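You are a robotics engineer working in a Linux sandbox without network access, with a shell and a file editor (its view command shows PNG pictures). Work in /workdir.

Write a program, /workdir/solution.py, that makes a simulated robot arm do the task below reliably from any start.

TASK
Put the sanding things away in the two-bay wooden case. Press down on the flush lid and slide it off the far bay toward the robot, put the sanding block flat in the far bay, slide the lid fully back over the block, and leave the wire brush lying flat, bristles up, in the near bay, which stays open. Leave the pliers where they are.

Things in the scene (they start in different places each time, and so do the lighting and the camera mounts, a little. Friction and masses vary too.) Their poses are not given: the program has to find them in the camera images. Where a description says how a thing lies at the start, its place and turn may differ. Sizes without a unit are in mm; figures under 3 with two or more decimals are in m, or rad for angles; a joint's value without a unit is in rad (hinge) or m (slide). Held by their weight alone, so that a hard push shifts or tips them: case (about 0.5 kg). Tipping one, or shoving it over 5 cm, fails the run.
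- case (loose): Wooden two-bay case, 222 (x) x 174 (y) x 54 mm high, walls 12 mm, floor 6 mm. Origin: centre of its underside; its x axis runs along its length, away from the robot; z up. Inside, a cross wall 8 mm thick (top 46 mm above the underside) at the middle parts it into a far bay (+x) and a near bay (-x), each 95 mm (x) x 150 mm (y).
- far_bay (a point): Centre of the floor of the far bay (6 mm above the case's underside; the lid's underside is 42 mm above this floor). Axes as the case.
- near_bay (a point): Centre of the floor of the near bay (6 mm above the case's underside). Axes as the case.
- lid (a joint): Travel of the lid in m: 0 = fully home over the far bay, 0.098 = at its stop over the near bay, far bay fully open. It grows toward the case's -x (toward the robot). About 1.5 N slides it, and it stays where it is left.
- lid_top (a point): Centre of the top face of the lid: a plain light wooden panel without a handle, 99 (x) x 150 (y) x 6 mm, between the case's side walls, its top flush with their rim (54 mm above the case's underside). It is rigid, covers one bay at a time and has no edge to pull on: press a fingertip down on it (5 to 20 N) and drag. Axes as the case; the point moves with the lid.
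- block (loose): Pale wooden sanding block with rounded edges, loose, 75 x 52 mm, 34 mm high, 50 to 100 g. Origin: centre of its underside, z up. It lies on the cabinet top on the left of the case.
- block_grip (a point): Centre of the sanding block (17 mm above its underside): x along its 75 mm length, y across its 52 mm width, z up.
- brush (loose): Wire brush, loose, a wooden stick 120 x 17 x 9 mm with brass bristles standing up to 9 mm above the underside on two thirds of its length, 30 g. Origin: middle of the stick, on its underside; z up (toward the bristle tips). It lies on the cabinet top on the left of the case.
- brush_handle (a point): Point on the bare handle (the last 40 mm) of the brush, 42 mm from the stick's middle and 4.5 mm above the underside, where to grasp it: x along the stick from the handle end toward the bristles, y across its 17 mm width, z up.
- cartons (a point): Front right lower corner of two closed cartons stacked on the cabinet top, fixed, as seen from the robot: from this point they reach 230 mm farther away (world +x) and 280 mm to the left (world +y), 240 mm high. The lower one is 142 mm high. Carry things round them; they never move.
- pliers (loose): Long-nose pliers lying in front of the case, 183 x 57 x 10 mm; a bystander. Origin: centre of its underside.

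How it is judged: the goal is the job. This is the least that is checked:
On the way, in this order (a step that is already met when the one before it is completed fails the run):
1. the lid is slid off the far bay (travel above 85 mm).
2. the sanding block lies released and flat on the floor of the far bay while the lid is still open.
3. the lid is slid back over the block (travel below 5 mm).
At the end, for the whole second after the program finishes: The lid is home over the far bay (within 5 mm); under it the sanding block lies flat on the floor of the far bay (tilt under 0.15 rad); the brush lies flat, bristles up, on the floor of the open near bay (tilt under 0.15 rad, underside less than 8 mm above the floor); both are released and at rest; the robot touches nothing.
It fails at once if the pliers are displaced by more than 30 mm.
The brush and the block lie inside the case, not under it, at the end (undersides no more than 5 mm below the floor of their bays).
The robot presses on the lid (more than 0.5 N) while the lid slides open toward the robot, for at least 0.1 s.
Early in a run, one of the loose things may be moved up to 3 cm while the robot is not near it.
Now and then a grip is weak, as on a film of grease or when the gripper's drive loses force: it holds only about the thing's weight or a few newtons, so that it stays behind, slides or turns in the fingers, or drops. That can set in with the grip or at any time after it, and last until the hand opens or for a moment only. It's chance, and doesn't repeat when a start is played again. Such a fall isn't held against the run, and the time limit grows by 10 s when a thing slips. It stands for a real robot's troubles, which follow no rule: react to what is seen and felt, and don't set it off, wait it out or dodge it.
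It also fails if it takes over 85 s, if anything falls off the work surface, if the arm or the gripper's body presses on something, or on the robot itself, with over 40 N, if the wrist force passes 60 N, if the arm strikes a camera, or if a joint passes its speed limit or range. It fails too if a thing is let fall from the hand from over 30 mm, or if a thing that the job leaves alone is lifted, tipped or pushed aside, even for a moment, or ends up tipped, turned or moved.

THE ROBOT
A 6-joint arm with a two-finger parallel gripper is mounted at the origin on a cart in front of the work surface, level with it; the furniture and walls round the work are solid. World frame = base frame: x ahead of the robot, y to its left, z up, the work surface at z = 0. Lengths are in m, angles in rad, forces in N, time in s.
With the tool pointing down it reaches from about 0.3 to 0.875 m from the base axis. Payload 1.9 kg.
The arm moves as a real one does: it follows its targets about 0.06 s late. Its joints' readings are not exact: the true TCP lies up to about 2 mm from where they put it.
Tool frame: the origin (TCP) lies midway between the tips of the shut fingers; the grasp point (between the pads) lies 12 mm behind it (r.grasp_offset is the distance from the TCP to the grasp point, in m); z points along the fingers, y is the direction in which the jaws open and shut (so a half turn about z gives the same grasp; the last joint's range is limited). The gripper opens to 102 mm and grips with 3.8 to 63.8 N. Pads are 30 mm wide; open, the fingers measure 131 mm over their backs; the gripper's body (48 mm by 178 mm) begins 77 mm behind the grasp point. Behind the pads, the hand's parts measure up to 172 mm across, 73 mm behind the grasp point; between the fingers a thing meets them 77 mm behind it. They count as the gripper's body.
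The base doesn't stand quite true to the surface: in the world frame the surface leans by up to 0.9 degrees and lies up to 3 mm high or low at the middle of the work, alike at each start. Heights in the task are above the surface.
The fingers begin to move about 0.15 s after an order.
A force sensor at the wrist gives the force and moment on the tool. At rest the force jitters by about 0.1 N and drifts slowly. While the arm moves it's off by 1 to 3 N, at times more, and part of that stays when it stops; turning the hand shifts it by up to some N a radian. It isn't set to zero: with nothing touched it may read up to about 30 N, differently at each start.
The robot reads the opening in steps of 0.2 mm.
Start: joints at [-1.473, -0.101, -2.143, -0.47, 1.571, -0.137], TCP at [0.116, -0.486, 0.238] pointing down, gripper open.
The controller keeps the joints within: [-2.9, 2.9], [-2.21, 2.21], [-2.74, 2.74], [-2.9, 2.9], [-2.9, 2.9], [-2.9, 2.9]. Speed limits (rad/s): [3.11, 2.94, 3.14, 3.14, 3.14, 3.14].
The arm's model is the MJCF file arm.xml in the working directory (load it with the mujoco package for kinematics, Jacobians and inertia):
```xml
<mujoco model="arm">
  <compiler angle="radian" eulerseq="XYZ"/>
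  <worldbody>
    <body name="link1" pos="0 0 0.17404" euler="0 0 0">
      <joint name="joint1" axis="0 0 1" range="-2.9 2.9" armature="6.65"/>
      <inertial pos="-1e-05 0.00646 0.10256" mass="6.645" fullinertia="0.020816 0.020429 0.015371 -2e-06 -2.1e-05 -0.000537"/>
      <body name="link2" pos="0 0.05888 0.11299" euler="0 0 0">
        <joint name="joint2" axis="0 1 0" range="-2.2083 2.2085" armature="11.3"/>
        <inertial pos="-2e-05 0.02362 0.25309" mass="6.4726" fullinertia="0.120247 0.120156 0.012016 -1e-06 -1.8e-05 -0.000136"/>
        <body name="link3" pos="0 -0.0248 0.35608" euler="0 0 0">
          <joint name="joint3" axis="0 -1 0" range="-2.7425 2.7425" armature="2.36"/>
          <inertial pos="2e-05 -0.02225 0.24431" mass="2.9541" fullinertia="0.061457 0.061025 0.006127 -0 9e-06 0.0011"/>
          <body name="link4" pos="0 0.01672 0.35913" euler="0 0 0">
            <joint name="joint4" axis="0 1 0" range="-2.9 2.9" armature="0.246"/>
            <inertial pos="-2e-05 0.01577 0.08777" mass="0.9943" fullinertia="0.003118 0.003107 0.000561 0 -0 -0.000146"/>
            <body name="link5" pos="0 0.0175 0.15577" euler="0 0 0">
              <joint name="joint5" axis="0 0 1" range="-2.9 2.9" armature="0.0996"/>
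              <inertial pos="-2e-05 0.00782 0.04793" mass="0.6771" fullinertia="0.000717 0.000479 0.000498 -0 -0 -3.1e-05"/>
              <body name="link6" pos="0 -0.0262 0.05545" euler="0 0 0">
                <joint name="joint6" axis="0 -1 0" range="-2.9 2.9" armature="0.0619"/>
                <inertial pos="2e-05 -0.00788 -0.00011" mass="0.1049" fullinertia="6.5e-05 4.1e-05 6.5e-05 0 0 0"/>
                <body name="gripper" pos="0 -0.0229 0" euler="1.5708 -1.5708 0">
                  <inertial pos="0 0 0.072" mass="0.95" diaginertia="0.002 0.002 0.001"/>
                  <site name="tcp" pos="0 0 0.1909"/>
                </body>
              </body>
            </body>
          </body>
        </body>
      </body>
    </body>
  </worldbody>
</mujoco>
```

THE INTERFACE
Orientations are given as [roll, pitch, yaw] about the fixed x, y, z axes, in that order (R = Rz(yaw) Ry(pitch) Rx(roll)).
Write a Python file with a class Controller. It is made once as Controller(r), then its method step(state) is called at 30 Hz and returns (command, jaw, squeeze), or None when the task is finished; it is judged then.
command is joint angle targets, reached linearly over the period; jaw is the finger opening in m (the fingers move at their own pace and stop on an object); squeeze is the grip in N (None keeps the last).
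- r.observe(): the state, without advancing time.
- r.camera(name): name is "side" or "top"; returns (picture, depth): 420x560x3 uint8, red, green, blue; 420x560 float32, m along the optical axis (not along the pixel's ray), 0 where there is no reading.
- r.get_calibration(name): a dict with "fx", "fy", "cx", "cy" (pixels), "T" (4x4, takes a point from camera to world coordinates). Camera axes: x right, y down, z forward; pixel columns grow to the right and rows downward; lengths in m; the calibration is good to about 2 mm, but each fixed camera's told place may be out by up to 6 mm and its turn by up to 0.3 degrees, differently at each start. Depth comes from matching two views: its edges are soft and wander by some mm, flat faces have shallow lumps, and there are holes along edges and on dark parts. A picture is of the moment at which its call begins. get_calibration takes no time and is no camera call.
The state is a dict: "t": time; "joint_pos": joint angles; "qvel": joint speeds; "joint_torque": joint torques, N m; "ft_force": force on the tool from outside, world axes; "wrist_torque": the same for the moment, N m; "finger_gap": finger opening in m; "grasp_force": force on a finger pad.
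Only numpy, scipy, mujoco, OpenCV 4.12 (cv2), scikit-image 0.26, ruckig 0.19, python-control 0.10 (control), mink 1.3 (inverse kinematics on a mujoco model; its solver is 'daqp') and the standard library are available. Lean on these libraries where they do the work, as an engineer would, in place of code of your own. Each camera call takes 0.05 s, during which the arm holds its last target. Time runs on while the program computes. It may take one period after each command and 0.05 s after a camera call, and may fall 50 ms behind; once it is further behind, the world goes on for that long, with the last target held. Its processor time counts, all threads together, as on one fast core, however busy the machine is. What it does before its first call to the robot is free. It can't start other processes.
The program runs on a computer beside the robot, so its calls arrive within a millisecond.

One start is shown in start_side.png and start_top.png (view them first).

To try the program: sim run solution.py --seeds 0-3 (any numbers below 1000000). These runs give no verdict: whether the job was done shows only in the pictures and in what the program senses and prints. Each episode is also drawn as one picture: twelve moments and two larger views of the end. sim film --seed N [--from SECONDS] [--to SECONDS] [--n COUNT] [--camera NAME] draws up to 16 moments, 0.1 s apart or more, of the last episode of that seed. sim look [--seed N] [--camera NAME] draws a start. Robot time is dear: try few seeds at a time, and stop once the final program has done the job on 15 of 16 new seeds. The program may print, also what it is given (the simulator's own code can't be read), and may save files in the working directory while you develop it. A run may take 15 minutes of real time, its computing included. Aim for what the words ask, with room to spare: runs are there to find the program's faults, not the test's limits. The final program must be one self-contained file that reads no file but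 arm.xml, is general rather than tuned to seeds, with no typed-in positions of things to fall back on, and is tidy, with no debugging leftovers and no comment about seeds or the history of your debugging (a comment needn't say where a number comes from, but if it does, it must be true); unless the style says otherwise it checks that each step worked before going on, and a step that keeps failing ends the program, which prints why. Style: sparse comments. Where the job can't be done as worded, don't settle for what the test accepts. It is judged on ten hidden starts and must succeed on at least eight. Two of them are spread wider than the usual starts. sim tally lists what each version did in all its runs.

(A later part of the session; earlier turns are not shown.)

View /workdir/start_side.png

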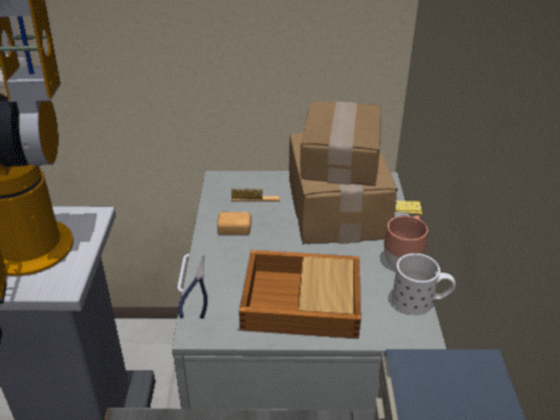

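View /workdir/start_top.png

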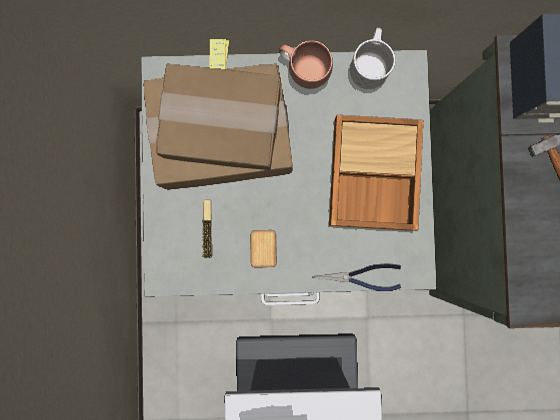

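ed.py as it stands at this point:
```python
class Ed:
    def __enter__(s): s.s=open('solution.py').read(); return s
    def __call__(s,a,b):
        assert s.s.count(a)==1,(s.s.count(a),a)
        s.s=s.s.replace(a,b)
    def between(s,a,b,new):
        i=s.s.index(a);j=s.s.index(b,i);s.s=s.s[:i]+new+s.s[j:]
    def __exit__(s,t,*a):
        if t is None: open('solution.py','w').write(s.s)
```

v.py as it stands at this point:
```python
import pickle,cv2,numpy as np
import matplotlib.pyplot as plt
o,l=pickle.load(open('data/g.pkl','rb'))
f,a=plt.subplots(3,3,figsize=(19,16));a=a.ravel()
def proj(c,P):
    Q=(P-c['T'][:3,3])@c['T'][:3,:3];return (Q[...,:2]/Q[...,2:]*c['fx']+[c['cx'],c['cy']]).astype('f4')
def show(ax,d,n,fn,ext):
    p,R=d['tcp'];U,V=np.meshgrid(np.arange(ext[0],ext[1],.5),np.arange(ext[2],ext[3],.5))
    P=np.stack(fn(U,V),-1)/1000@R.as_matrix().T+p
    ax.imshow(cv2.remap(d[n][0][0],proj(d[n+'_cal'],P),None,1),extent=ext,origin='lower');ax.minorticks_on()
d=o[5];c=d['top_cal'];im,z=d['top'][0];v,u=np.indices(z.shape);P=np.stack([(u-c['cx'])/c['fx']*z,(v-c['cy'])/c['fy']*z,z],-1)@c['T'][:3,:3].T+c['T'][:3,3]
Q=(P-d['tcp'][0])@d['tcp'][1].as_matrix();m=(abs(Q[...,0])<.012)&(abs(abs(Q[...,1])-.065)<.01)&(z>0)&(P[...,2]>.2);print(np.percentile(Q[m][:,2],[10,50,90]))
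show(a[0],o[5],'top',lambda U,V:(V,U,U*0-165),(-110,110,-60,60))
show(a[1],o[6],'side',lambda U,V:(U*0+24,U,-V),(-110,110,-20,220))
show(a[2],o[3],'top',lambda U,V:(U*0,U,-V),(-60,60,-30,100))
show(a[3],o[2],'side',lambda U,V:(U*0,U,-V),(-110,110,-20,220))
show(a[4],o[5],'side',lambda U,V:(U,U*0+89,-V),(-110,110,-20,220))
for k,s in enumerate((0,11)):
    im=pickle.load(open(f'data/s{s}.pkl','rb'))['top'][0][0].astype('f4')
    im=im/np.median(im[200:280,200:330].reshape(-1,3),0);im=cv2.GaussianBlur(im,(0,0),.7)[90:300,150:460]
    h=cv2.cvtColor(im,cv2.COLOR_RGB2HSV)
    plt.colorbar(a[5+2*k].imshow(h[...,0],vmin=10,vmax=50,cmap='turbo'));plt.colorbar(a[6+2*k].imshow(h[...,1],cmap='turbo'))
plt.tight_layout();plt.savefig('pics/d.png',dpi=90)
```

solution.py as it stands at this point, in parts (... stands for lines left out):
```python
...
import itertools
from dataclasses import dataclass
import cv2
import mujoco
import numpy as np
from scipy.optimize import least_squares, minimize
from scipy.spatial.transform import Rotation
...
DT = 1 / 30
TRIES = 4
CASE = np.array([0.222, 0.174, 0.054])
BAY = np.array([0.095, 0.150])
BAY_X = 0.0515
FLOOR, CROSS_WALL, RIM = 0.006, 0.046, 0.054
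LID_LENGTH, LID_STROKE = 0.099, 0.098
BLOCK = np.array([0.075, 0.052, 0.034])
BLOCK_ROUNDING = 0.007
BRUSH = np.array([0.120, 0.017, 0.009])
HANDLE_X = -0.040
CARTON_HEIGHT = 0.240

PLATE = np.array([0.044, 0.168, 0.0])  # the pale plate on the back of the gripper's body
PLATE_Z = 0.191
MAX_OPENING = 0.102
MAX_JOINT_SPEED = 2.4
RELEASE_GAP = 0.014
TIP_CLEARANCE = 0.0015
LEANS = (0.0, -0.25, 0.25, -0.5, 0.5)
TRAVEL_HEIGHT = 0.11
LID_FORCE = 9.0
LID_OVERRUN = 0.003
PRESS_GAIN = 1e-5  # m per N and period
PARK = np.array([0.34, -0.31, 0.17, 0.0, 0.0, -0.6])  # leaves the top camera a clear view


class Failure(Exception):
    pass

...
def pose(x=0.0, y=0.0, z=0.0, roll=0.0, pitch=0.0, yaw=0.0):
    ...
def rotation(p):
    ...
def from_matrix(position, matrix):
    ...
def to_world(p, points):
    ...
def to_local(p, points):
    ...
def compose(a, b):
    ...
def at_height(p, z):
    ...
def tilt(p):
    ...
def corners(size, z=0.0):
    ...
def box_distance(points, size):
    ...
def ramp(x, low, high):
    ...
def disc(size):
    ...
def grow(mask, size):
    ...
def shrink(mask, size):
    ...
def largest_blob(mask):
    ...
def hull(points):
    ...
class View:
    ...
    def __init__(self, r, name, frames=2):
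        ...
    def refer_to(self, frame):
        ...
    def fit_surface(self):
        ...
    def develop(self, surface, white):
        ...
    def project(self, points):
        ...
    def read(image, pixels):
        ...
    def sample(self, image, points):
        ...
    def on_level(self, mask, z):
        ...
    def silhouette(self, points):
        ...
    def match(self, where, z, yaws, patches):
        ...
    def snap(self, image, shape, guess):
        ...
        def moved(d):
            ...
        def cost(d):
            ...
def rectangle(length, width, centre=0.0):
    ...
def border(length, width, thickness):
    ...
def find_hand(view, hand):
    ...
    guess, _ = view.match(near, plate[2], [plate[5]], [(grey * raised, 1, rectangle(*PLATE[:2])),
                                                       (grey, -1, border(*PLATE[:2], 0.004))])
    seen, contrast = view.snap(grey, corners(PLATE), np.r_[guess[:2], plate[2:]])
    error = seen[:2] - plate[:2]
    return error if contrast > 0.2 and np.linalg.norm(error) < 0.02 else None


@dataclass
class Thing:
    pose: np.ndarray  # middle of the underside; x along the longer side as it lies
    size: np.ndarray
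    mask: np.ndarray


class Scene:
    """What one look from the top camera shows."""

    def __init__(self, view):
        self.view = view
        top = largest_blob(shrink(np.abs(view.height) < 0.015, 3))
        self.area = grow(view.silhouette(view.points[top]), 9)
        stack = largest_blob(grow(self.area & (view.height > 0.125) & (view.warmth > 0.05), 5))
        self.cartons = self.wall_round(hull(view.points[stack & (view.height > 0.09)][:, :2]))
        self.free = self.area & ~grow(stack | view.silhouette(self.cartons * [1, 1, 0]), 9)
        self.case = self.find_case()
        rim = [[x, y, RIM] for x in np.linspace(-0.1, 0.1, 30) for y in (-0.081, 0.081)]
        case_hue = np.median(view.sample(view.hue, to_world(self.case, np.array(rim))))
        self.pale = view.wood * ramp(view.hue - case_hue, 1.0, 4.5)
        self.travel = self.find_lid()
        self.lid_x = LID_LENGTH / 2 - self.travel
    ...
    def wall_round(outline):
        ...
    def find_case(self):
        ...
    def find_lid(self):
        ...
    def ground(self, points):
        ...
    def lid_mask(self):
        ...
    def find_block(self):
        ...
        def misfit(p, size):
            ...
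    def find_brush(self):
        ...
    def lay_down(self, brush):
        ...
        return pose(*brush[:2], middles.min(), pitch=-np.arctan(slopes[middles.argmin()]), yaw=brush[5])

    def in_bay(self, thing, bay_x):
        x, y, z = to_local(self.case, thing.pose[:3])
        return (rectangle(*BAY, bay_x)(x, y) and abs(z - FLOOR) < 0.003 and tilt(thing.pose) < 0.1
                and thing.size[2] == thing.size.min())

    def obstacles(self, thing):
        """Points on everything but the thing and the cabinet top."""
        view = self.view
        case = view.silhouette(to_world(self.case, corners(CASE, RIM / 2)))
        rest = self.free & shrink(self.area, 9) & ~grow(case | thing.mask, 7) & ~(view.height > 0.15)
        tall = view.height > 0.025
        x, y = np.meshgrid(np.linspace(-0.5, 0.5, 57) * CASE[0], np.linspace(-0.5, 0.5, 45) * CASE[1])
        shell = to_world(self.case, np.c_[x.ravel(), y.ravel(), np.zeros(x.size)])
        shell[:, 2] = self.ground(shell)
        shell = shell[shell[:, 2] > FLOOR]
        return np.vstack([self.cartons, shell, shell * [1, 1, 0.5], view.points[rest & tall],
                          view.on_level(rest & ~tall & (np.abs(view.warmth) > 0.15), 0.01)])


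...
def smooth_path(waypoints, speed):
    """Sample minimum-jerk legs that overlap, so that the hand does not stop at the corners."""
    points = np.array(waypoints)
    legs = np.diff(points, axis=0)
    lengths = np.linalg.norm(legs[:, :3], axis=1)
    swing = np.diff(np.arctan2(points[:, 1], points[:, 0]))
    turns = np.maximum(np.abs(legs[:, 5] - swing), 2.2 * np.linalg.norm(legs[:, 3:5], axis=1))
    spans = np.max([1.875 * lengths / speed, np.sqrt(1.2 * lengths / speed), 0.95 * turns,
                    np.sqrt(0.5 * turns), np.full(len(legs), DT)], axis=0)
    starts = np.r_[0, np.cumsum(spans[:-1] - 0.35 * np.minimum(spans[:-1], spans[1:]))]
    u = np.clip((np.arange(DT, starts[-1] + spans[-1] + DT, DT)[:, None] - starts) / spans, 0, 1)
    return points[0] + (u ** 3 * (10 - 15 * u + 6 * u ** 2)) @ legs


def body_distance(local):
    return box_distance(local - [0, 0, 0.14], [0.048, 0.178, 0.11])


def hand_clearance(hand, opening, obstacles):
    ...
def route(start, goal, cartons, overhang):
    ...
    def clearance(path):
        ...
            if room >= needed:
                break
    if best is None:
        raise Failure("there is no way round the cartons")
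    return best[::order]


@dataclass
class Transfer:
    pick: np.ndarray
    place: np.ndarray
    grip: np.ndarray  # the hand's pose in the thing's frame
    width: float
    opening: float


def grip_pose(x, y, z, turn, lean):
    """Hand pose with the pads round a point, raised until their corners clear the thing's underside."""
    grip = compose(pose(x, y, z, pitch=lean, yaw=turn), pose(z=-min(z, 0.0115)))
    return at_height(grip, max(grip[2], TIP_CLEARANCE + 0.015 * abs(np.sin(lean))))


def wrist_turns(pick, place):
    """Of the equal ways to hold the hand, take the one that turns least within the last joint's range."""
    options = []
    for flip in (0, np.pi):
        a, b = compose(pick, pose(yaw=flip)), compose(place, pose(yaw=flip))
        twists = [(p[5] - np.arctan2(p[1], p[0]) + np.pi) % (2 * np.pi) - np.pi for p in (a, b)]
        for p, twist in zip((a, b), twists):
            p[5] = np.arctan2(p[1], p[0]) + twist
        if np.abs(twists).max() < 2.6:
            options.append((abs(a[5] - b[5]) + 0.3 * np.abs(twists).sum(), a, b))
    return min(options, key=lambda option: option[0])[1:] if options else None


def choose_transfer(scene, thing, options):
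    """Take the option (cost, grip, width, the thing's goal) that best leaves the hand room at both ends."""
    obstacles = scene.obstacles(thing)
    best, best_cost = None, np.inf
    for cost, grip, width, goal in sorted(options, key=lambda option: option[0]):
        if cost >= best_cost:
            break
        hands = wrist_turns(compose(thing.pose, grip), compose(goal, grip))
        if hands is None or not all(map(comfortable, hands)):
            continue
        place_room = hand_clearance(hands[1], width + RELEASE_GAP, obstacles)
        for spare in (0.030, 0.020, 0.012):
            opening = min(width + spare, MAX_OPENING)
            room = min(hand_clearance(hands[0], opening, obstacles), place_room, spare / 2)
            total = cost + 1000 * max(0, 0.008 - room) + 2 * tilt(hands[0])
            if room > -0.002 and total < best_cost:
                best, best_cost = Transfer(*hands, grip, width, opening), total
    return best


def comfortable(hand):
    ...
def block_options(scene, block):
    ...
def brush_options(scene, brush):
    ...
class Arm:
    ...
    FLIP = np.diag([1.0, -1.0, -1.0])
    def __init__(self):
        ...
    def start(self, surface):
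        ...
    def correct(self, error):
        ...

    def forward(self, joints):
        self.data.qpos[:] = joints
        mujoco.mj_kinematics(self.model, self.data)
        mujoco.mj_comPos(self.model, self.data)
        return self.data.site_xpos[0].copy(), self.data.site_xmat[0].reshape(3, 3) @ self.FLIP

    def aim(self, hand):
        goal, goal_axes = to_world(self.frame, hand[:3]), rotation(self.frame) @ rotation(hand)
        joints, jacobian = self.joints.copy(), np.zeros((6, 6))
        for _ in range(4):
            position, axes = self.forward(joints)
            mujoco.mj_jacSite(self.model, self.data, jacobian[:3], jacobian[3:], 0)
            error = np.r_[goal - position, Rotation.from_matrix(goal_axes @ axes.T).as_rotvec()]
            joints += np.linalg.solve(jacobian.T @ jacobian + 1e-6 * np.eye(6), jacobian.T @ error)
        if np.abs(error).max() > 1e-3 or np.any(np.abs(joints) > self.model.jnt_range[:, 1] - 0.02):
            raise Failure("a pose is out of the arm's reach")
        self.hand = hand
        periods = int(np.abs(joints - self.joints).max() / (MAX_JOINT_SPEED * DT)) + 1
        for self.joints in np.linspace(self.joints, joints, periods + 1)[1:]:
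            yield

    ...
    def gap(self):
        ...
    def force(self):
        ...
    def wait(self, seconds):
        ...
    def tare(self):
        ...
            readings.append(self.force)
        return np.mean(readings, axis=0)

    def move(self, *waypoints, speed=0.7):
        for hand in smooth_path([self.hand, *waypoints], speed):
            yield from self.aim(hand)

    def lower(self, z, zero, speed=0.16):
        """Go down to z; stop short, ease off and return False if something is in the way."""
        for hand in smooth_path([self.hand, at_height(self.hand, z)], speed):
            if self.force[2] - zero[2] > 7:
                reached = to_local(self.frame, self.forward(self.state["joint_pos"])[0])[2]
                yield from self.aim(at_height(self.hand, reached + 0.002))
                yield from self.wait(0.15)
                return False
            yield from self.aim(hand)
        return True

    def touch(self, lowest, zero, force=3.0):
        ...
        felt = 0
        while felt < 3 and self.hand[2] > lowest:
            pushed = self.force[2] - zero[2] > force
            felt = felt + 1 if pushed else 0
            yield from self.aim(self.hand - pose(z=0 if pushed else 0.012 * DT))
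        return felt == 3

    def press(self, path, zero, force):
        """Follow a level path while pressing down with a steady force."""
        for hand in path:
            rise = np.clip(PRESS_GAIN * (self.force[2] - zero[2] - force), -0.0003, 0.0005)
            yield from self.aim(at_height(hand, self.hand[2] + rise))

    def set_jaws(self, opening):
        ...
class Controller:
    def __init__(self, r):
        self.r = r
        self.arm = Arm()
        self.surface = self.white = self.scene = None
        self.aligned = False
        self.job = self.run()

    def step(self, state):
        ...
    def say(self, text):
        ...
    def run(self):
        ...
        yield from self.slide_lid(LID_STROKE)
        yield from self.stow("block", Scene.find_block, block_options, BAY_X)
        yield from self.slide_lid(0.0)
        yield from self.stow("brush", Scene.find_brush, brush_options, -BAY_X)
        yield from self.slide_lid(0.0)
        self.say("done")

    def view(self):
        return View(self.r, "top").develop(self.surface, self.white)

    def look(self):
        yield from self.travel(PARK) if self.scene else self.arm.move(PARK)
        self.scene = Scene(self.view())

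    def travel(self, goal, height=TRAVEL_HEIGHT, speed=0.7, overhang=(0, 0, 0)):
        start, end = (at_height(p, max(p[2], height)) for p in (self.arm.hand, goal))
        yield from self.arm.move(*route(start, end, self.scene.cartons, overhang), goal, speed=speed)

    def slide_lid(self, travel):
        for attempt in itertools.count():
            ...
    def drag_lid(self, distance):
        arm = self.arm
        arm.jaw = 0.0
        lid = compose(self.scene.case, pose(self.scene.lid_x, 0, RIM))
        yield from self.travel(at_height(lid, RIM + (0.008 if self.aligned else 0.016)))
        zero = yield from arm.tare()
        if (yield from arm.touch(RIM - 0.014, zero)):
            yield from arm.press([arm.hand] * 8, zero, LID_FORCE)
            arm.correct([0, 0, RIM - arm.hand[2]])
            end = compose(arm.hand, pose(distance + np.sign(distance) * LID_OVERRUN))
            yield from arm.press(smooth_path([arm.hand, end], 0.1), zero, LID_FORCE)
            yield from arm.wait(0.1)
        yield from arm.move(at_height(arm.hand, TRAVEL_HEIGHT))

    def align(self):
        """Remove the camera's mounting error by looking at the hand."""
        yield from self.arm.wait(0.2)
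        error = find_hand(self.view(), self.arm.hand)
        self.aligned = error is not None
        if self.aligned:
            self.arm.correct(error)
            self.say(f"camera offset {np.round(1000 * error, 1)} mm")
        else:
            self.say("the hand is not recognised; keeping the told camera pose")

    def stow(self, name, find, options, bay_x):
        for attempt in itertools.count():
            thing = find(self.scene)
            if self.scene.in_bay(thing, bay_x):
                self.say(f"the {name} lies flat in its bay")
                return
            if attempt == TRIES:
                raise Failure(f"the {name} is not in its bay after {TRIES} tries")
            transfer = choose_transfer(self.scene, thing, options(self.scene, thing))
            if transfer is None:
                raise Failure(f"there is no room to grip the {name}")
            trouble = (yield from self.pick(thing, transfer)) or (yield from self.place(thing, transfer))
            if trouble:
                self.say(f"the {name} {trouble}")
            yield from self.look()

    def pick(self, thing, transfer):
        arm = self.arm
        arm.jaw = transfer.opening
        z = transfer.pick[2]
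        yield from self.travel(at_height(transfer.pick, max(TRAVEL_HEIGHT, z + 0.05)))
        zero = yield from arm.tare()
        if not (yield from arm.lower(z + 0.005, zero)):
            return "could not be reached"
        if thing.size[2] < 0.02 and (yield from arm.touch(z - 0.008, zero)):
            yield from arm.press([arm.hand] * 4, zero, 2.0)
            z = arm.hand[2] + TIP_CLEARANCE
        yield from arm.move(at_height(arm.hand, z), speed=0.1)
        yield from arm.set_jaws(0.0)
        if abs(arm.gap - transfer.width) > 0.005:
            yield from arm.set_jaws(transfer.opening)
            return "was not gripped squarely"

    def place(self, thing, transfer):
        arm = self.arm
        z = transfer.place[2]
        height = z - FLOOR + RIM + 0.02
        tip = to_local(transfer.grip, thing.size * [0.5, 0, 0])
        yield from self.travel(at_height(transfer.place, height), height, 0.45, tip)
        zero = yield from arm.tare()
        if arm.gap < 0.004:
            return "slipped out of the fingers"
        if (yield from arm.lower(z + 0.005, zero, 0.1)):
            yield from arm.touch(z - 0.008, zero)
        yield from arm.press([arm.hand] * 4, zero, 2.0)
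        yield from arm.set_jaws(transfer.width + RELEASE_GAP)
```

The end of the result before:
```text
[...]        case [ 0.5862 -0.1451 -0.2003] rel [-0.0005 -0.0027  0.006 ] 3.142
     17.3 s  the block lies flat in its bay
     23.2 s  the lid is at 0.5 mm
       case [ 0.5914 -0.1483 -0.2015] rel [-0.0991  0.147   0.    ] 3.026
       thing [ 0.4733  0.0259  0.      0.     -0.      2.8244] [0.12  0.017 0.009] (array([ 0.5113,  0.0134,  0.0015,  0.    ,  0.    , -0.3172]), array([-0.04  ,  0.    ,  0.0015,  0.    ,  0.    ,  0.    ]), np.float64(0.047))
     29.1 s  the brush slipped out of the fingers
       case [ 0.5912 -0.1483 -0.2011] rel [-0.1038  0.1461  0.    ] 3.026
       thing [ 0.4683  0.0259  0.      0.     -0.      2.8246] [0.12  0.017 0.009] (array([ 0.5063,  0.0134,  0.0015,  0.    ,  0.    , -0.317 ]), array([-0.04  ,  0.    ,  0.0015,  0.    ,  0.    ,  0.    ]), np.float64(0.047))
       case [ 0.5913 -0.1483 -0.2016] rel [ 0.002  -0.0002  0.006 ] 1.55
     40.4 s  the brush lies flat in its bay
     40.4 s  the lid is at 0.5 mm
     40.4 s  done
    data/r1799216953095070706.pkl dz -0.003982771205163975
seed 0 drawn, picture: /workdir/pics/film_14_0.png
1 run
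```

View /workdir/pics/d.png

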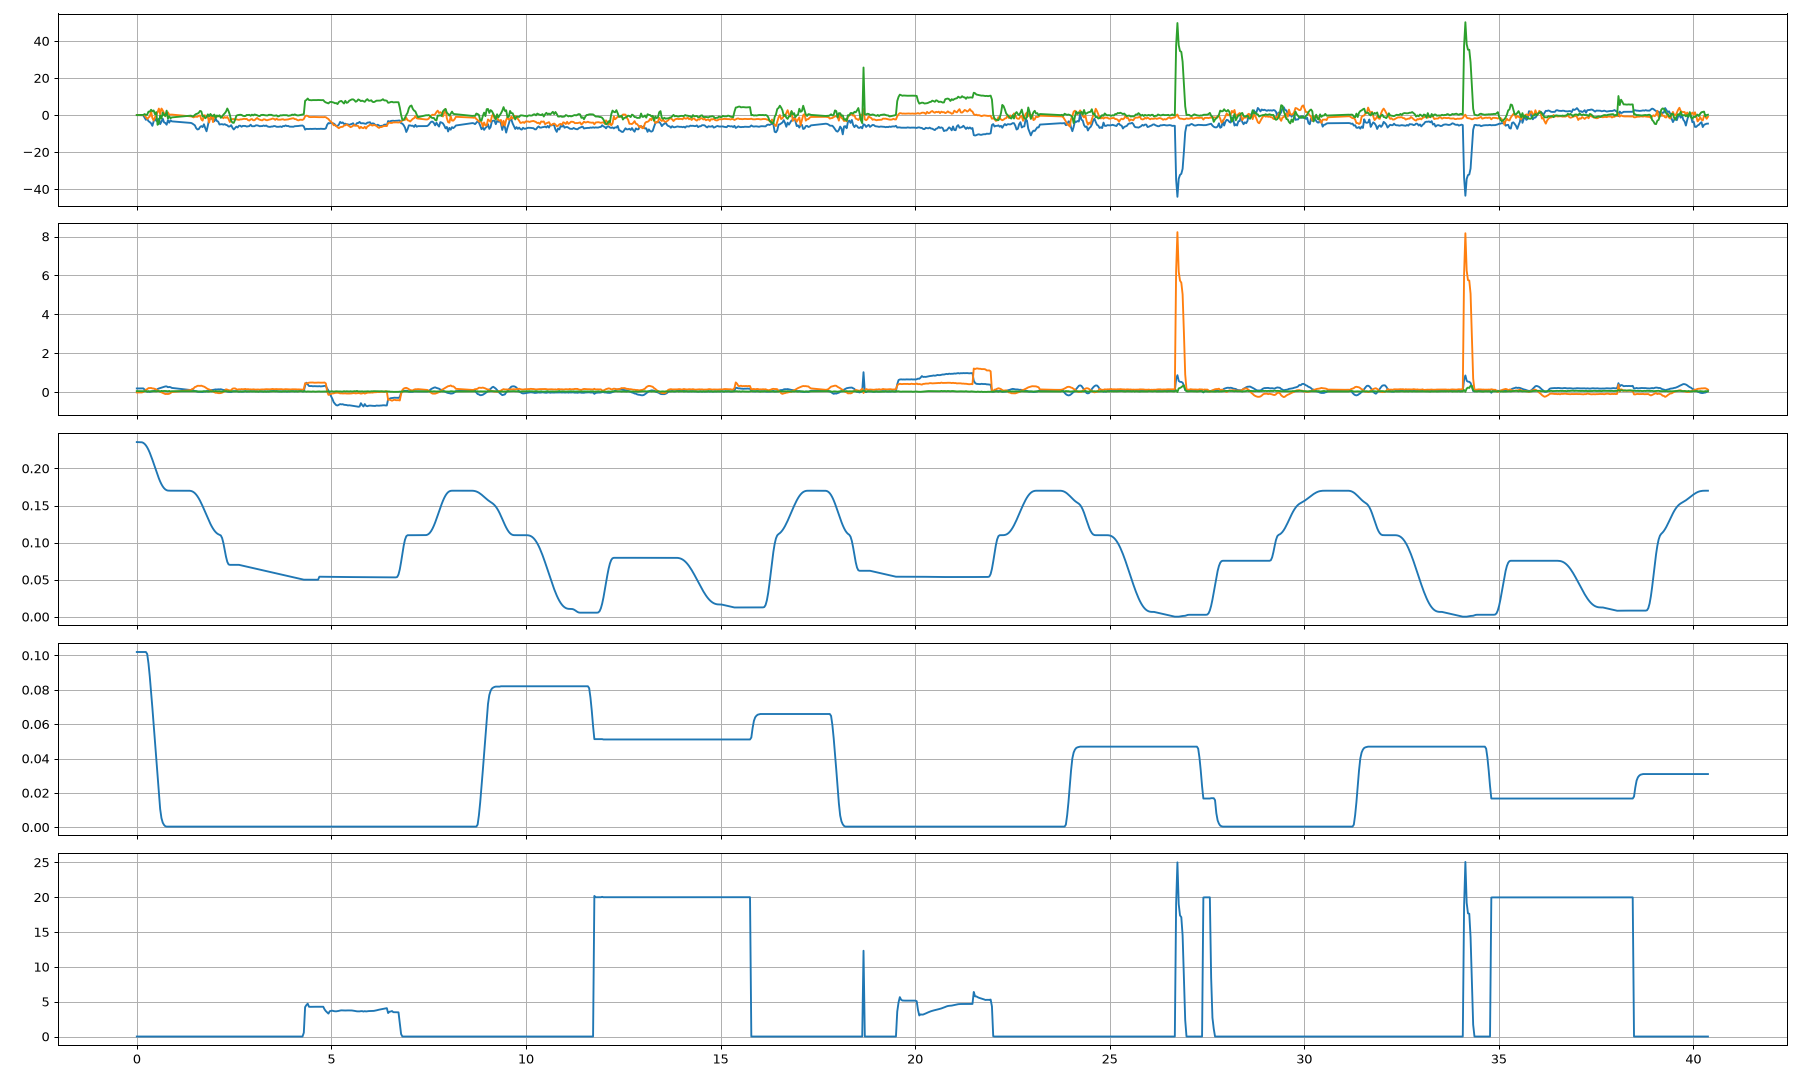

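```bash
cd /workdir; cat > v.py <<'E'
import pickle,sys,numpy as np,matplotlib.pyplot as plt
from solution import *
l=pickle.load(open('data/e0.pkl','rb'))[0];A=Arm()
f,a=plt.subplots(4,4,figsize=(20,12))
for k,(t0,t1) in enumerate([(4,7),(17.7,19.2),(19.3,22.1),(26.2,28.2)]):
    L=[s for s in l if t0<s['t']<t1];t=[s['t'] for s in L]
    P=np.array([A.forward(s['joint_pos'])[0] for s in L]);H=np.array([s['hand'][:3] for s in L])
    e=P[3:]-H[:-3];a[0,k].plot(t[3:],1000*(e-e[-1]),'.-')
    a[1,k].plot(t,[s['ft_force']-L[0]['ft_force'] for s in L],'.-');a[2,k].plot(t,[s['wrist_torque']-L[0]['wrist_torque'] for s in L],'.-');a[3,k].plot(t,[s['grasp_force'] for s in L],'.-')
    if k in(0,2): a[3,k].twinx().plot(t,H[:,0],'k')
for x in a.flat:x.grid()
plt.tight_layout();plt.savefig('pics/d.png',dpi=90)
E
python v.py
```

View /workdir/pics/d.png

View /workdir/pics/film_14_0.png

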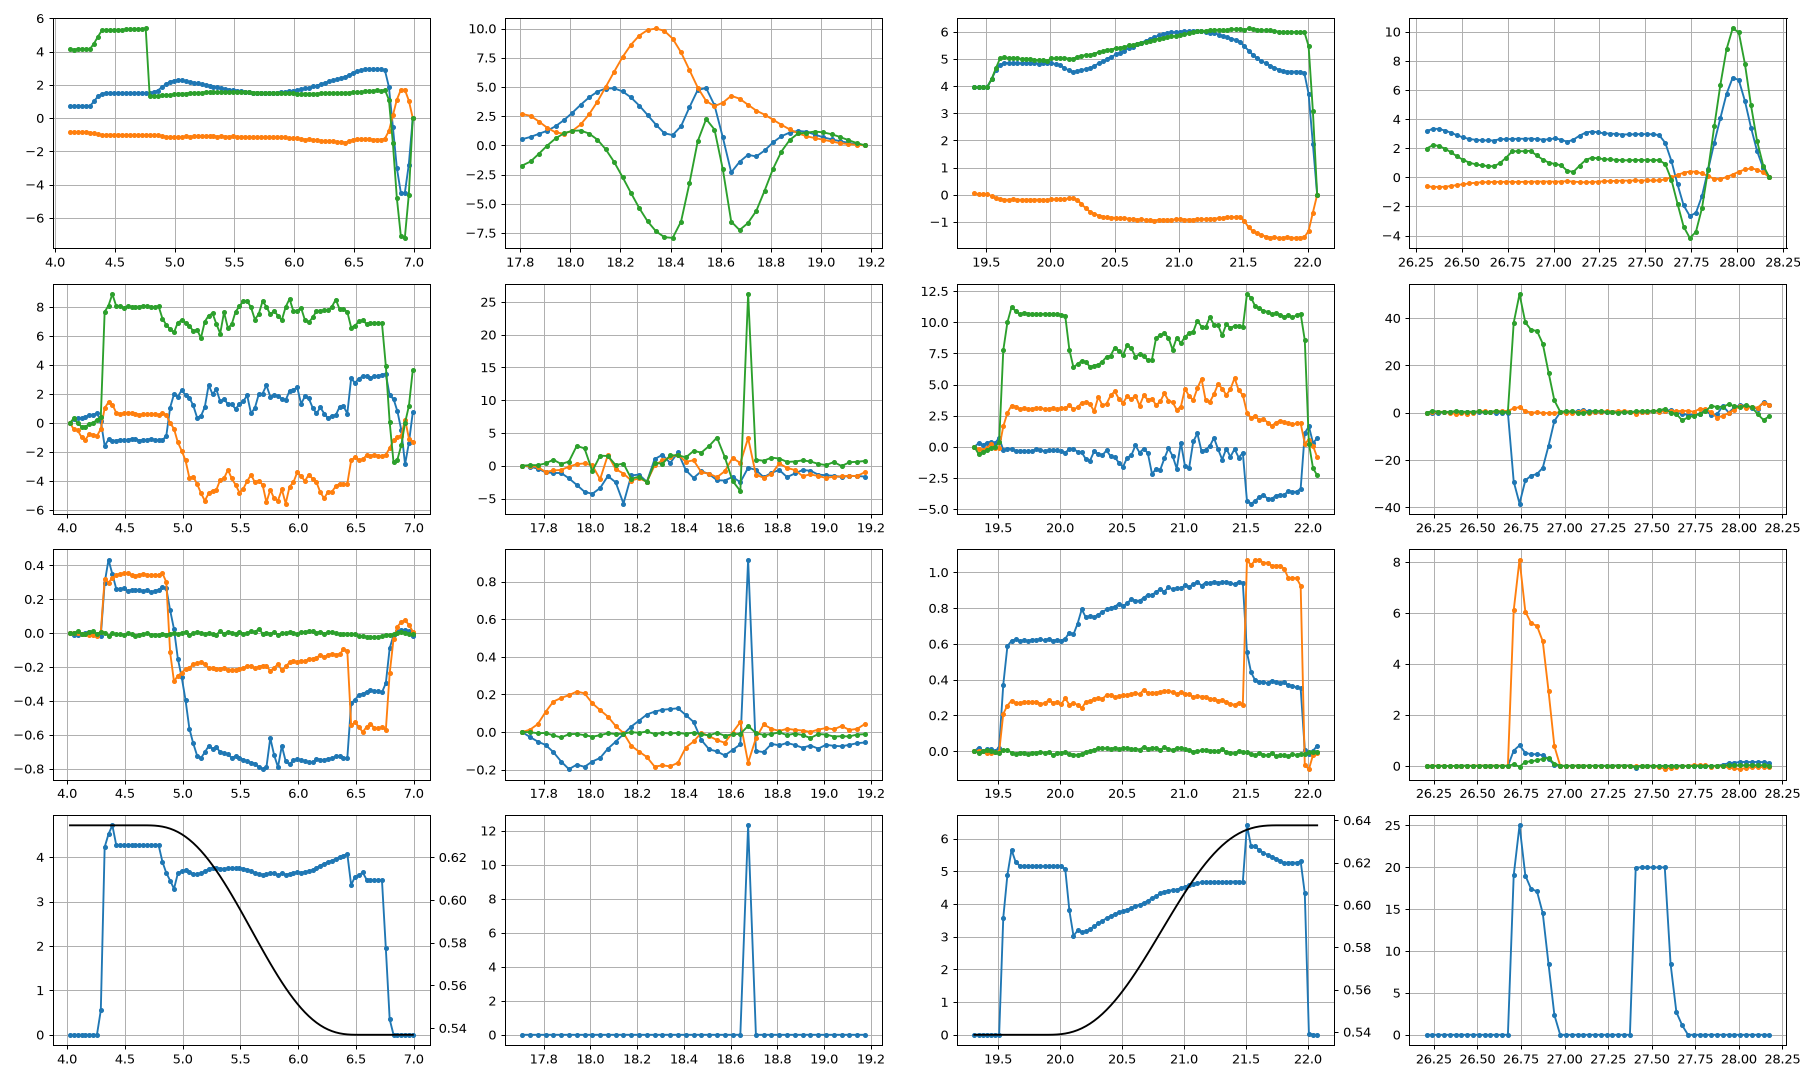

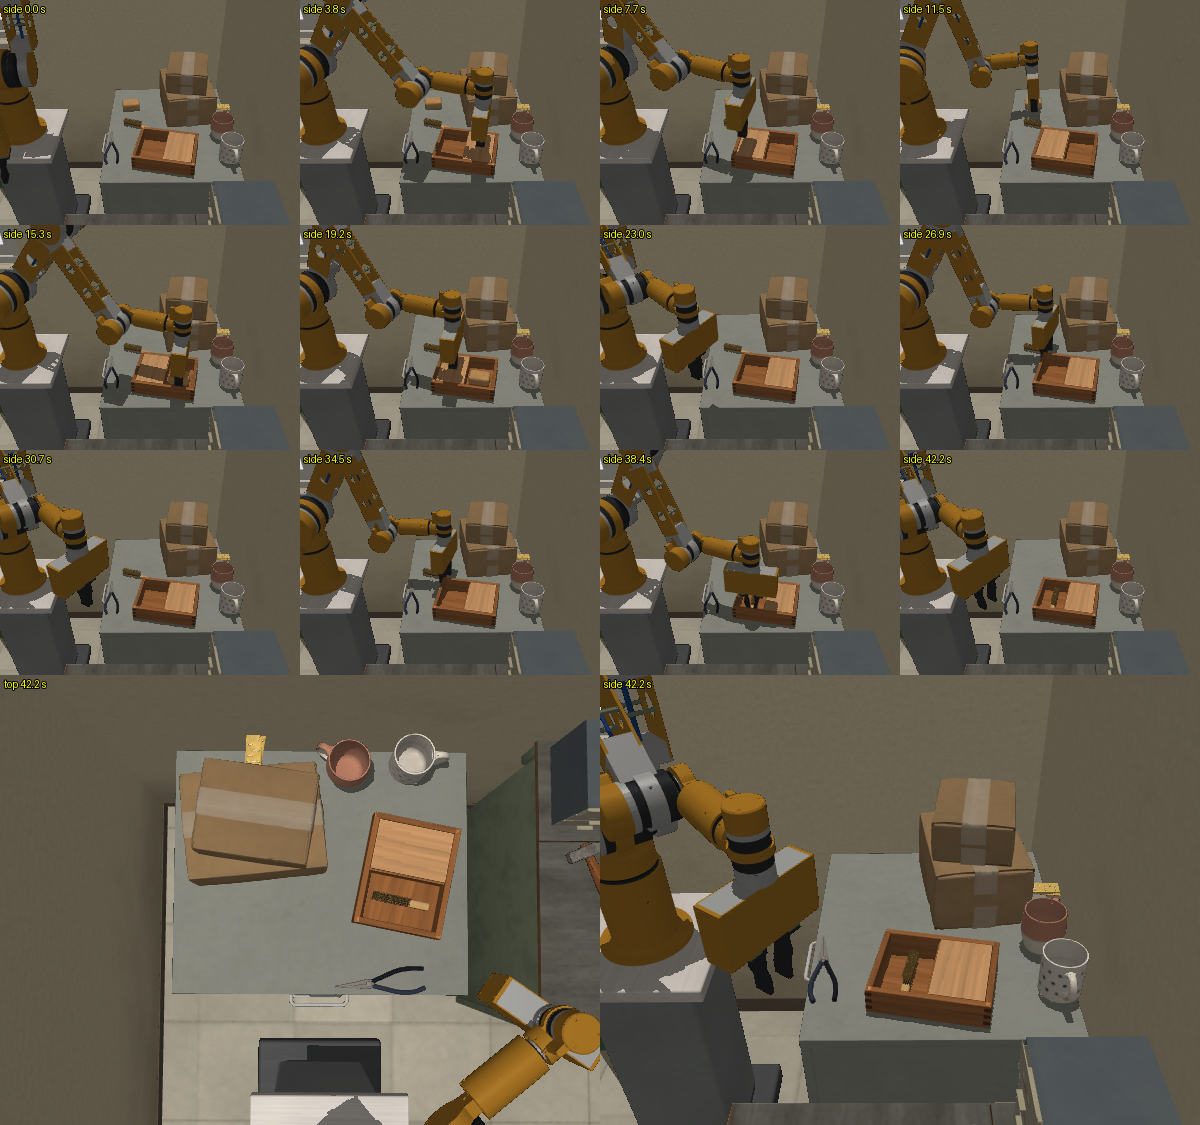

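```bash
cd /workdir; python - <<'E'
from ed import Ed
with Ed() as e:
    e("""np.sqrt(1.2 * lengths / speed), 0.95 * turns,
                    np.sqrt(0.5 * turns), np.full""","""np.sqrt(1.8 * lengths / speed), np.cbrt(3 * lengths),
                    0.95 * turns, np.sqrt(0.5 * turns), np.full""")
    e("LID_OVERRUN = 0.003","LID_OVERRUN = 0.002")
    e("PRESS_GAIN = 1e-5","PRESS_GAIN = 1.5e-5")
    e("    return box_distance(local - [0, 0, 0.14], [0.048, 0.178, 0.11])","""    return np.minimum(box_distance(local - [0, 0, 0.14], [0.048, 0.178, 0.11]),
                      box_distance(local - [0, 0, 0.25], [0.07, 0.07, 0.11]))""")
    e("""    def obstacles(self, thing):""","""    def clear_spot(self, thing):
        view = self.view
        bare = self.free & (np.abs(view.warmth) < 0.1) & grow(np.abs(view.height) < 0.012, 3)
        room = cv2.distanceTransform((bare | grow(thing.mask, 9)).astype(np.uint8), cv2.DIST_L2, 5)
        return view.on_level(room == room.max(), 0.0)[0, :2]

    def obstacles(self, thing):""")
    e("""@dataclass
class Thing:""","""def something_moved(before, after):
    \"\"\"Whether wood now covers a part of the cabinet top that was bare.\"\"\"
    bare = shrink(before.wood < 0.2, 3) & largest_blob(shrink(np.abs(before.height) < 0.02, 3))
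    arm = grow(after.height > 0.08, 17)
    return np.count_nonzero(bare & ~arm & (after.wood > 0.8)) > 25


@dataclass
class Thing:""")
    e.between("@dataclass\nclass Transfer","def grip_pose","""@dataclass
class Option:
    cost: float
    grip: np.ndarray  # the hand's pose in the thing's frame
    width: float
    goal: np.ndarray  # where the thing ends up


@dataclass
class Transfer:
    option: Option
    pick: np.ndarray
    place: np.ndarray
    opening: float


""")
    e.between("def choose_transfer","# Motion",'''def choose_transfer(options, thing, obstacles, reachable):
    """Take the cheapest option that leaves the hand room at both ends, or None."""
    best, best_cost = None, np.inf
    for option in sorted(options, key=lambda option: option.cost):
        if option.cost >= best_cost:
            break
        hands = wrist_turns(compose(thing.pose, option.grip), compose(option.goal, option.grip))
        if hands is None or max(map(tilt, hands)) > 0.85:
            continue
        place_room = hand_clearance(hands[1], option.width + RELEASE_GAP, obstacles)
        for spare in (0.027, 0.018, 0.011):
            room = min(hand_clearance(hands[0], option.width + spare, obstacles), place_room, spare / 2)
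            cost = option.cost + 1000 * max(0, 0.008 - room) + 2 * tilt(hands[0])
            if room > 0 and cost < best_cost and all(map(reachable, hands)):
                best, best_cost = Transfer(option, *hands, option.width + spare), cost
    return best


def block_options(scene, block):
    if block.size[2] > BLOCK[2]:
        return righting_options(scene, block)
    options = []
    for turn, shift, rise, lean in itertools.product((0, np.pi / 2), (0, -0.015, 0.015), (0, 0.012), LEANS):
        grip = grip_pose(shift * np.cos(turn), shift * np.sin(turn), BLOCK[2] / 2 + rise, turn, lean)
        flip = np.pi * (np.cos(scene.case[5] - turn - block.pose[5]) < 0)
        goal = compose(scene.case, pose(BAY_X, 0, FLOOR, yaw=flip - turn))
        cost = turn + 120 * abs(shift) + 200 * rise + 4 * abs(lean)
        options.append(Option(cost, grip, BLOCK[0] if turn else BLOCK[1], goal))
    return options


def righting_options(scene, block):
    """Ways to lay a toppled block flat on a clear spot or, failing that, only to take it there."""
    spot = scene.clear_spot(block)
    length, width, height = block.size
    options = []
    for yaw in np.arange(-4, 4) * np.pi / 4:
        swing = 1 - np.cos(yaw - block.pose[5])
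        for side, z in itertools.product((-1, 1), (height / 2, height - 0.012)):
            goal = compose(pose(*spot, width / 2, roll=side * np.pi / 2, yaw=yaw), pose(z=-height / 2))
            options.append(Option(swing + 20 * z, grip_pose(0, 0, z, np.pi / 2, side * np.pi / 4), length, goal))
        for turn, across in ((0, width), (np.pi / 2, length)):
            options.append(Option(9 + swing, grip_pose(0, 0, height - 0.012, turn, 0), across, pose(*spot, yaw=yaw)))
    return options


def brush_options(scene, brush):
    options = []
    for x, lean, heading in itertools.product((HANDLE_X, -0.025, 0, 0.025), LEANS, (np.pi / 2, -np.pi / 2)):
        goal = compose(scene.case, pose(-BAY_X, 0, FLOOR, yaw=heading))
        swing = 1 - np.cos(goal[5] - brush.pose[5])
        # Carried handle first, a brush that sags in the fingers rides up over the rim.
        cost = 100 * (x - HANDLE_X) + 4 * abs(lean) + 0.5 * swing + 0.9 * (heading < 0)
        options.append(Option(cost, grip_pose(x, 0, BRUSH[2] / 2, 0, lean), BRUSH[1], goal))
    return options


''')
    e.between("    def aim(self","    @property",'''    def inverse(self, hand, joints):
        goal, goal_axes = to_world(self.frame, hand[:3]), rotation(self.frame) @ rotation(hand)
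        jacobian = np.zeros((6, 6))
        for _ in range(25):
            position, axes = self.forward(joints)
            error = np.r_[goal - position, Rotation.from_matrix(goal_axes @ axes.T).as_rotvec()]
            if np.abs(error).max() < 1e-6:
                return joints if np.all(np.abs(joints) < self.model.jnt_range[:, 1] - 0.03) else None
            mujoco.mj_jacSite(self.model, self.data, jacobian[:3], jacobian[3:], 0)
            change = np.linalg.solve(jacobian.T @ jacobian + 1e-6 * np.eye(6), jacobian.T @ error)
            joints = joints + change / max(1, np.abs(change).max() / 0.4)
        return None

    def reachable(self, hand):
        bearing = np.arctan2(hand[1], hand[0])
        joints = self.inverse(hand, np.r_[bearing, self.joints[1:5], bearing - hand[5]])
        return joints is not None and abs(joints[2]) < 2.65 and abs(joints[3]) < 1.9

    def aim(self, hand):
        joints = self.inverse(hand, self.joints)
        if joints is None:
            raise Failure("a pose is out of the arm's reach")
        self.hand = hand
        periods = int(np.abs(joints - self.joints).max() / (MAX_JOINT_SPEED * DT)) + 1
        for target in np.linspace(self.joints, joints, periods + 1)[1:]:
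            self.joints = target
            yield

    @property
    def height(self):
        return to_local(self.frame, self.forward(self.state["joint_pos"])[0])[2]

''')
    e.between("    def lower(self","    def press(",'''    def lower(self, z, zero, speed):
        """Go down to z; stop short, ease off and return False if something is in the way."""
        for hand in smooth_path([self.hand, at_height(self.hand, z)], speed):
            if self.force[2] - zero[2] > 7:
                yield from self.aim(at_height(self.hand, self.height + 0.003))
                yield from self.wait(0.25)
                return False
            yield from self.aim(hand)
        return True

    def touch(self, lowest, zero, speed):
        """Creep down until something pushes back; return whether it did."""
        while self.hand[2] > lowest:
            if self.force[2] - zero[2] > 3.5:
                yield from self.aim(at_height(self.hand, self.height))
                return True
            yield from self.aim(self.hand - pose(z=speed * DT))
        return False

''')
    e("self.surface = self.white = self.scene = None","self.surface = self.white = self.scene = self.side = None")
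    e.between("    def view(self):","    def travel(",'''    def view(self, name="top", frames=2):
        return View(self.r, name, frames).develop(self.surface, self.white)

    def look(self):
        yield from self.travel(PARK) if self.scene else self.arm.move(PARK)
        self.side = self.view("side", 1)
        self.scene = Scene(self.view())

''')
    e.between("        yield from self.travel(at_height(lid","    def align(",'''        yield from self.travel(at_height(lid, RIM + (0.010 if self.aligned else 0.016)))
        zero = yield from arm.tare()
        if (yield from arm.touch(RIM - 0.016, zero, 0.015)):
            yield from arm.press([arm.hand] * 12, zero, LID_FORCE)
        if arm.force[2] - zero[2] > LID_FORCE / 2:
            arm.correct([0, 0, RIM - arm.height])
            end = compose(arm.hand, pose(distance + np.sign(distance) * LID_OVERRUN))
            yield from arm.press(smooth_path([arm.hand, end], 0.1), zero, LID_FORCE)
            yield from arm.wait(0.1)
        yield from arm.move(at_height(arm.hand, TRAVEL_HEIGHT))

''')
    e("choose_transfer(self.scene, thing, options(self.scene, thing))","choose_transfer(options(self.scene, thing), thing, self.scene.obstacles(thing),\n                                       self.arm.reachable)")
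    e.s=e.s[:e.s.index("    def pick(self")]+'''    def pick(self, thing, transfer):
        """Grip the thing; return what went wrong, if anything."""
        arm = self.arm
        arm.jaw = transfer.opening
        z = transfer.pick[2]
        yield from self.travel(at_height(transfer.pick, max(TRAVEL_HEIGHT, z + 0.06)))
        zero = yield from arm.tare()
        if something_moved(self.side, self.view("side", 1)):
            return "or something near it has moved"
        if not (yield from arm.lower(z + 0.005, zero, 0.16)):
            return "could not be reached"
        # The camera's heights are too rough for a thin thing, so feel for what it lies on.
        if thing.size[2] < 0.02 and tilt(thing.pose) < 0.05:
            yield from arm.touch(z - 0.007, zero, 0.004)
            z = arm.hand[2] + TIP_CLEARANCE
        yield from arm.move(at_height(arm.hand, z), speed=0.1)
        yield from arm.set_jaws(0.0)
        if abs(arm.gap - transfer.option.width) > 0.005:
            yield from arm.set_jaws(transfer.opening)
            return "was not gripped squarely"
        return None

    def place(self, thing, transfer):
        """Carry the thing to its goal and let go once it is supported; return what went wrong, if anything."""
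        arm = self.arm
        trouble = None
        yield from self.bring(thing, transfer.option.grip, transfer.place)
        if arm.gap > EMPTY_GAP and arm.hand[2] > transfer.place[2] + 0.03:
            trouble = "caught on the way down and was taken back"
            yield from self.bring(thing, transfer.option.grip, transfer.pick)
        if arm.gap <= EMPTY_GAP:
            return "slipped out of the fingers"
        yield from arm.set_jaws(min(max(arm.gap, transfer.option.width) + RELEASE_GAP, MAX_OPENING))
        return trouble

    def bring(self, thing, grip, hand):
        arm = self.arm
        # High enough to clear the rim even if the thing slides down to the fingertips.
        height = max(RIM + 0.012 + max(thing.size[2], grip[2] + 0.008), arm.hand[2] + 0.03, hand[2] + 0.03)
        tip = to_local(grip, thing.size * [0.5, 0, 0])
        yield from self.travel(at_height(hand, height), height, 0.45, tip)
        zero = yield from arm.tare()
        if arm.gap > EMPTY_GAP:
            yield from arm.lower(hand[2] + 0.005, zero, 0.1, while_holding=True)
        if arm.gap > EMPTY_GAP:
            yield from arm.touch(hand[2] - 0.006, zero, 0.01)
'''
    e("def lower(self, z, zero, speed):","def lower(self, z, zero, speed, while_holding=False):")
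    e("zero[2] > 7:","zero[2] > 7 or (while_holding and self.gap < gap - 0.006):")
    e('''if something is in the way."""\n''','''if something is in the way or the load is lost."""\n        gap = self.gap\n''')
    e("RELEASE_GAP = 0.014\n","RELEASE_GAP = 0.014\nEMPTY_GAP = 0.004\n")
    # the hand may be flipped relative to the option's grip
    e("self.bring(thing, transfer.option.grip, transfer.place)","self.bring(thing, transfer, transfer.place)")
    e("self.bring(thing, transfer.option.grip, transfer.pick)","self.bring(thing, transfer, transfer.pick)")
    e("def bring(self, thing, grip, hand)","def bring(self, thing, transfer, hand)")
    e("max(RIM + 0.012 + max(thing.size[2], grip[2] + 0.008), arm.hand[2] + 0.03, hand[2] + 0.03)","RIM + 0.012 + max(thing.size[2], transfer.option.grip[2] + 0.008)\n        height = max(height, transfer.pick[2] + 0.03)")
    e("to_local(grip, thing.size * [0.5, 0, 0])","to_local(transfer.pick, to_world(thing.pose, thing.size * [0.5, 0, 0]))")
s=open('mk.sh').read()
s=s.replace("choose_transfer(sc,th,o)","choose_transfer(o,th,*a)").replace("_ct(sc,th,o)","_ct(o,th,*a)").replace("th.size,t and (t.pick,t.grip,t.opening)","th.size[2],t and (t.option.grip,round(float(t.opening),3))")
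open('mk.sh','w').write(s)
E
bash mk.sh 1-5
```

```text
seed 1: ran (39.58 s, 1.66 s of it while the program computed)
  peaks (forces smoothed over 0.04 s; joint_speed as a share of its limit): {'wrist_N': 15.32, 'joint_speed': 0.64}
  printed:
      7.0 s  camera offset [-2.9  5. ] mm
      8.1 s  the lid is at 98.0 mm
       case [ 0.5978 -0.1252  0.1778] rel [-0.1085  0.3562  0.    ] 2.718
       thing [0.4787 0.2153 0.     0.     0.     2.8961] 0.034 (array([0.    , 0.    , 0.0055, 0.    , 0.    , 0.    ]), 0.07)
       case [ 0.5978 -0.1252  0.1792] rel [ 0.0011 -0.0004  0.006 ] -3.157
     19.0 s  the block lies flat in its bay
     25.8 s  the lid is at -0.5 mm
       case [ 0.6001 -0.1259  0.1778] rel [-0.0712  0.3039  0.    ] -3.371
       thing [ 0.4256  0.1516  0.      0.     -0.     -3.1932] 0.009 (array([-0.04  ,  0.    ,  0.0015,  0.    ,  0.    ,  0.    ]), 0.044)
       case [ 0.6001 -0.1258  0.1778] rel [0.0001 0.004  0.006 ] 1.574
     37.7 s  the brush lies flat in its bay
     37.7 s  the lid is at -0.5 mm
     37.7 s  done
    data/r1799217170413432532.pkl dz 0.0064775766676174965
seed 2: ran (39.01 s, 1.66 s of it while the program computed)
  peaks (forces smoothed over 0.04 s; joint_speed as a share of its limit): {'wrist_N': 20.29, 'joint_speed': 0.62}
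  printed:
      7.1 s  camera offset [ 5.5 -0.7] mm
      8.2 s  the lid is at 99.5 mm
       case [ 0.6376 -0.1357 -0.1653] rel [-0.2454  0.2768  0.    ] 2.902
       thing [0.4919 0.1693 0.     0.     0.     2.7365] 0.034 (array([0.    , 0.    , 0.0055, 0.    , 0.    , 0.    ]), 0.079)
       case [ 0.6375 -0.1356 -0.1659] rel [ 0.0011 -0.0002  0.006 ] 3.16
     18.9 s  the block lies flat in its bay
     25.8 s  the lid is at -0.0 mm
       case [ 0.6407 -0.1376 -0.1666] rel [-0.1465  0.1233  0.    ] 3.039
       thing [ 0.4659  0.0169  0.      0.     -0.      2.8721] 0.009 (array([-0.04  ,  0.    ,  0.0015,  0.    ,  0.    ,  0.    ]), 0.044)
       case [ 0.6407 -0.1376 -0.1672] rel [0.001  0.0014 0.006 ] 1.561
     37.2 s  the brush lies flat in its bay
     37.2 s  the lid is at -0.0 mm
     37.2 s  done
    data/r1799217176673944306.pkl dz 0.004165741664581982
seed 3: ran (40.18 s, 1.62 s of it while the program computed)
  peaks (forces smoothed over 0.04 s; joint_speed as a share of its limit): {'wrist_N': 16.66, 'joint_speed': 0.64}
  printed:
      7.4 s  camera offset [ 1.  -4.7] mm
      8.6 s  the lid is at 98.5 mm
       case [ 0.6414 -0.1798  0.033 ] rel [-0.2335  0.3927  0.    ] 2.953
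       thing [0.4466 0.2067 0.     0.     0.     2.9863] 0.034 (array([0.    , 0.    , 0.0055, 0.    , 0.    , 0.    ]), 0.079)
       case [ 0.6414 -0.1798  0.0333] rel [-0.     -0.0024  0.006 ] -3.164
     19.6 s  the block lies flat in its bay
     26.5 s  the lid is at -0.0 mm
       case [ 0.6443 -0.1812  0.0332] rel [-0.1096  0.3181  0.    ] 3.038
       thing [ 0.4727  0.1313  0.      0.     -0.      3.071 ] 0.009 (array([-0.04  ,  0.    ,  0.0015,  0.    ,  0.    ,  0.    ]), 0.044)
       case [ 0.6443 -0.1812  0.0333] rel [0.0013 0.001  0.006 ] 1.548
     38.3 s  the brush lies flat in its bay
     38.3 s  the lid is at -0.0 mm
     38.3 s  done
    data/r1799217171233350651.pkl dz -0.002098501075135039
seed 4: ran (38.93 s, 1.64 s of it while the program computed)
  peaks (forces smoothed over 0.04 s; joint_speed as a share of its limit): {'wrist_N': 16.22, 'joint_speed': 0.64}
  printed:
      7.2 s  camera offset [-5.4  2.3] mm
      8.3 s  the lid is at 98.5 mm
       case [ 0.5851 -0.1557 -0.1743] rel [-0.2055  0.308   0.    ] 2.664
       thing [0.4869 0.1744 0.     0.     0.     2.4892] 0.034 (array([-0.0028,  0.    ,  0.0059,  0.    ,  0.25  ,  0.    ]), 0.079)
       case [ 0.5851 -0.1557 -0.1749] rel [-0.0014 -0.002   0.006 ] 3.105
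     18.9 s  the block lies flat in its bay
     25.6 s  the lid is at 0.5 mm
       case [ 0.5883 -0.1583 -0.173 ] rel [-0.1409  0.1077  0.    ] -2.939
       thing [ 0.4173 -0.019   0.      0.     -0.     -3.1118] 0.009 (array([-0.04  ,  0.    ,  0.0015,  0.    ,  0.    ,  0.    ]), 0.044)
       case [ 0.5883 -0.1583 -0.1735] rel [ 0.0004 -0.0009  0.006 ] 1.548
     37.0 s  the brush lies flat in its bay
     37.0 s  the lid is at 0.5 mm
     37.0 s  done
    data/r1799217172526177826.pkl dz 0.0016244538163860604
seed 5: ran (38.65 s, 1.5 s of it while the program computed)
  peaks (forces smoothed over 0.04 s; joint_speed as a share of its limit): {'wrist_N': 21.15, 'joint_speed': 0.55}
  printed:
      7.3 s  camera offset [-1.   0.8] mm
      8.5 s  the lid is at 98.5 mm
       case [ 0.5795 -0.1547 -0.0916] rel [-0.1457  0.163   0.    ] 2.938
       thing [0.5006 0.0162 0.     0.     0.     2.8462] 0.034 (array([0.    , 0.    , 0.0055, 0.    , 0.    , 0.    ]), 0.079)
       case [ 0.5795 -0.1546 -0.09  ] rel [-0.0014 -0.0025  0.006 ] 3.133
     18.2 s  the block lies flat in its bay
     25.0 s  the lid is at 0.5 mm
       case [ 0.5824 -0.1565 -0.0912] rel [-0.1451  0.321   0.    ] 2.628
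       thing [ 0.4158  0.1811  0.      0.     -0.      2.5368] 0.009 (array([-0.04  ,  0.    ,  0.0015,  0.    ,  0.    ,  0.    ]), 0.044)
       case [ 0.5824 -0.1565 -0.0911] rel [0.0007 0.0047 0.006 ] 1.558
     36.8 s  the brush lies flat in its bay
     36.8 s  the lid is at 0.5 mm
     36.8 s  done
    data/r1799217205706123408.pkl dz -0.0009994723137782702
seed 1 drawn, picture: /workdir/pics/film_19_1.png
seed 2 drawn, picture: /workdir/pics/film_19_2.png
seed 3 drawn, picture: /workdir/pics/film_19_3.png
seed 4 drawn, picture: /workdir/pics/film_19_4.png
seed 5 drawn, picture: /workdir/pics/film_19_5.png
5 run
```

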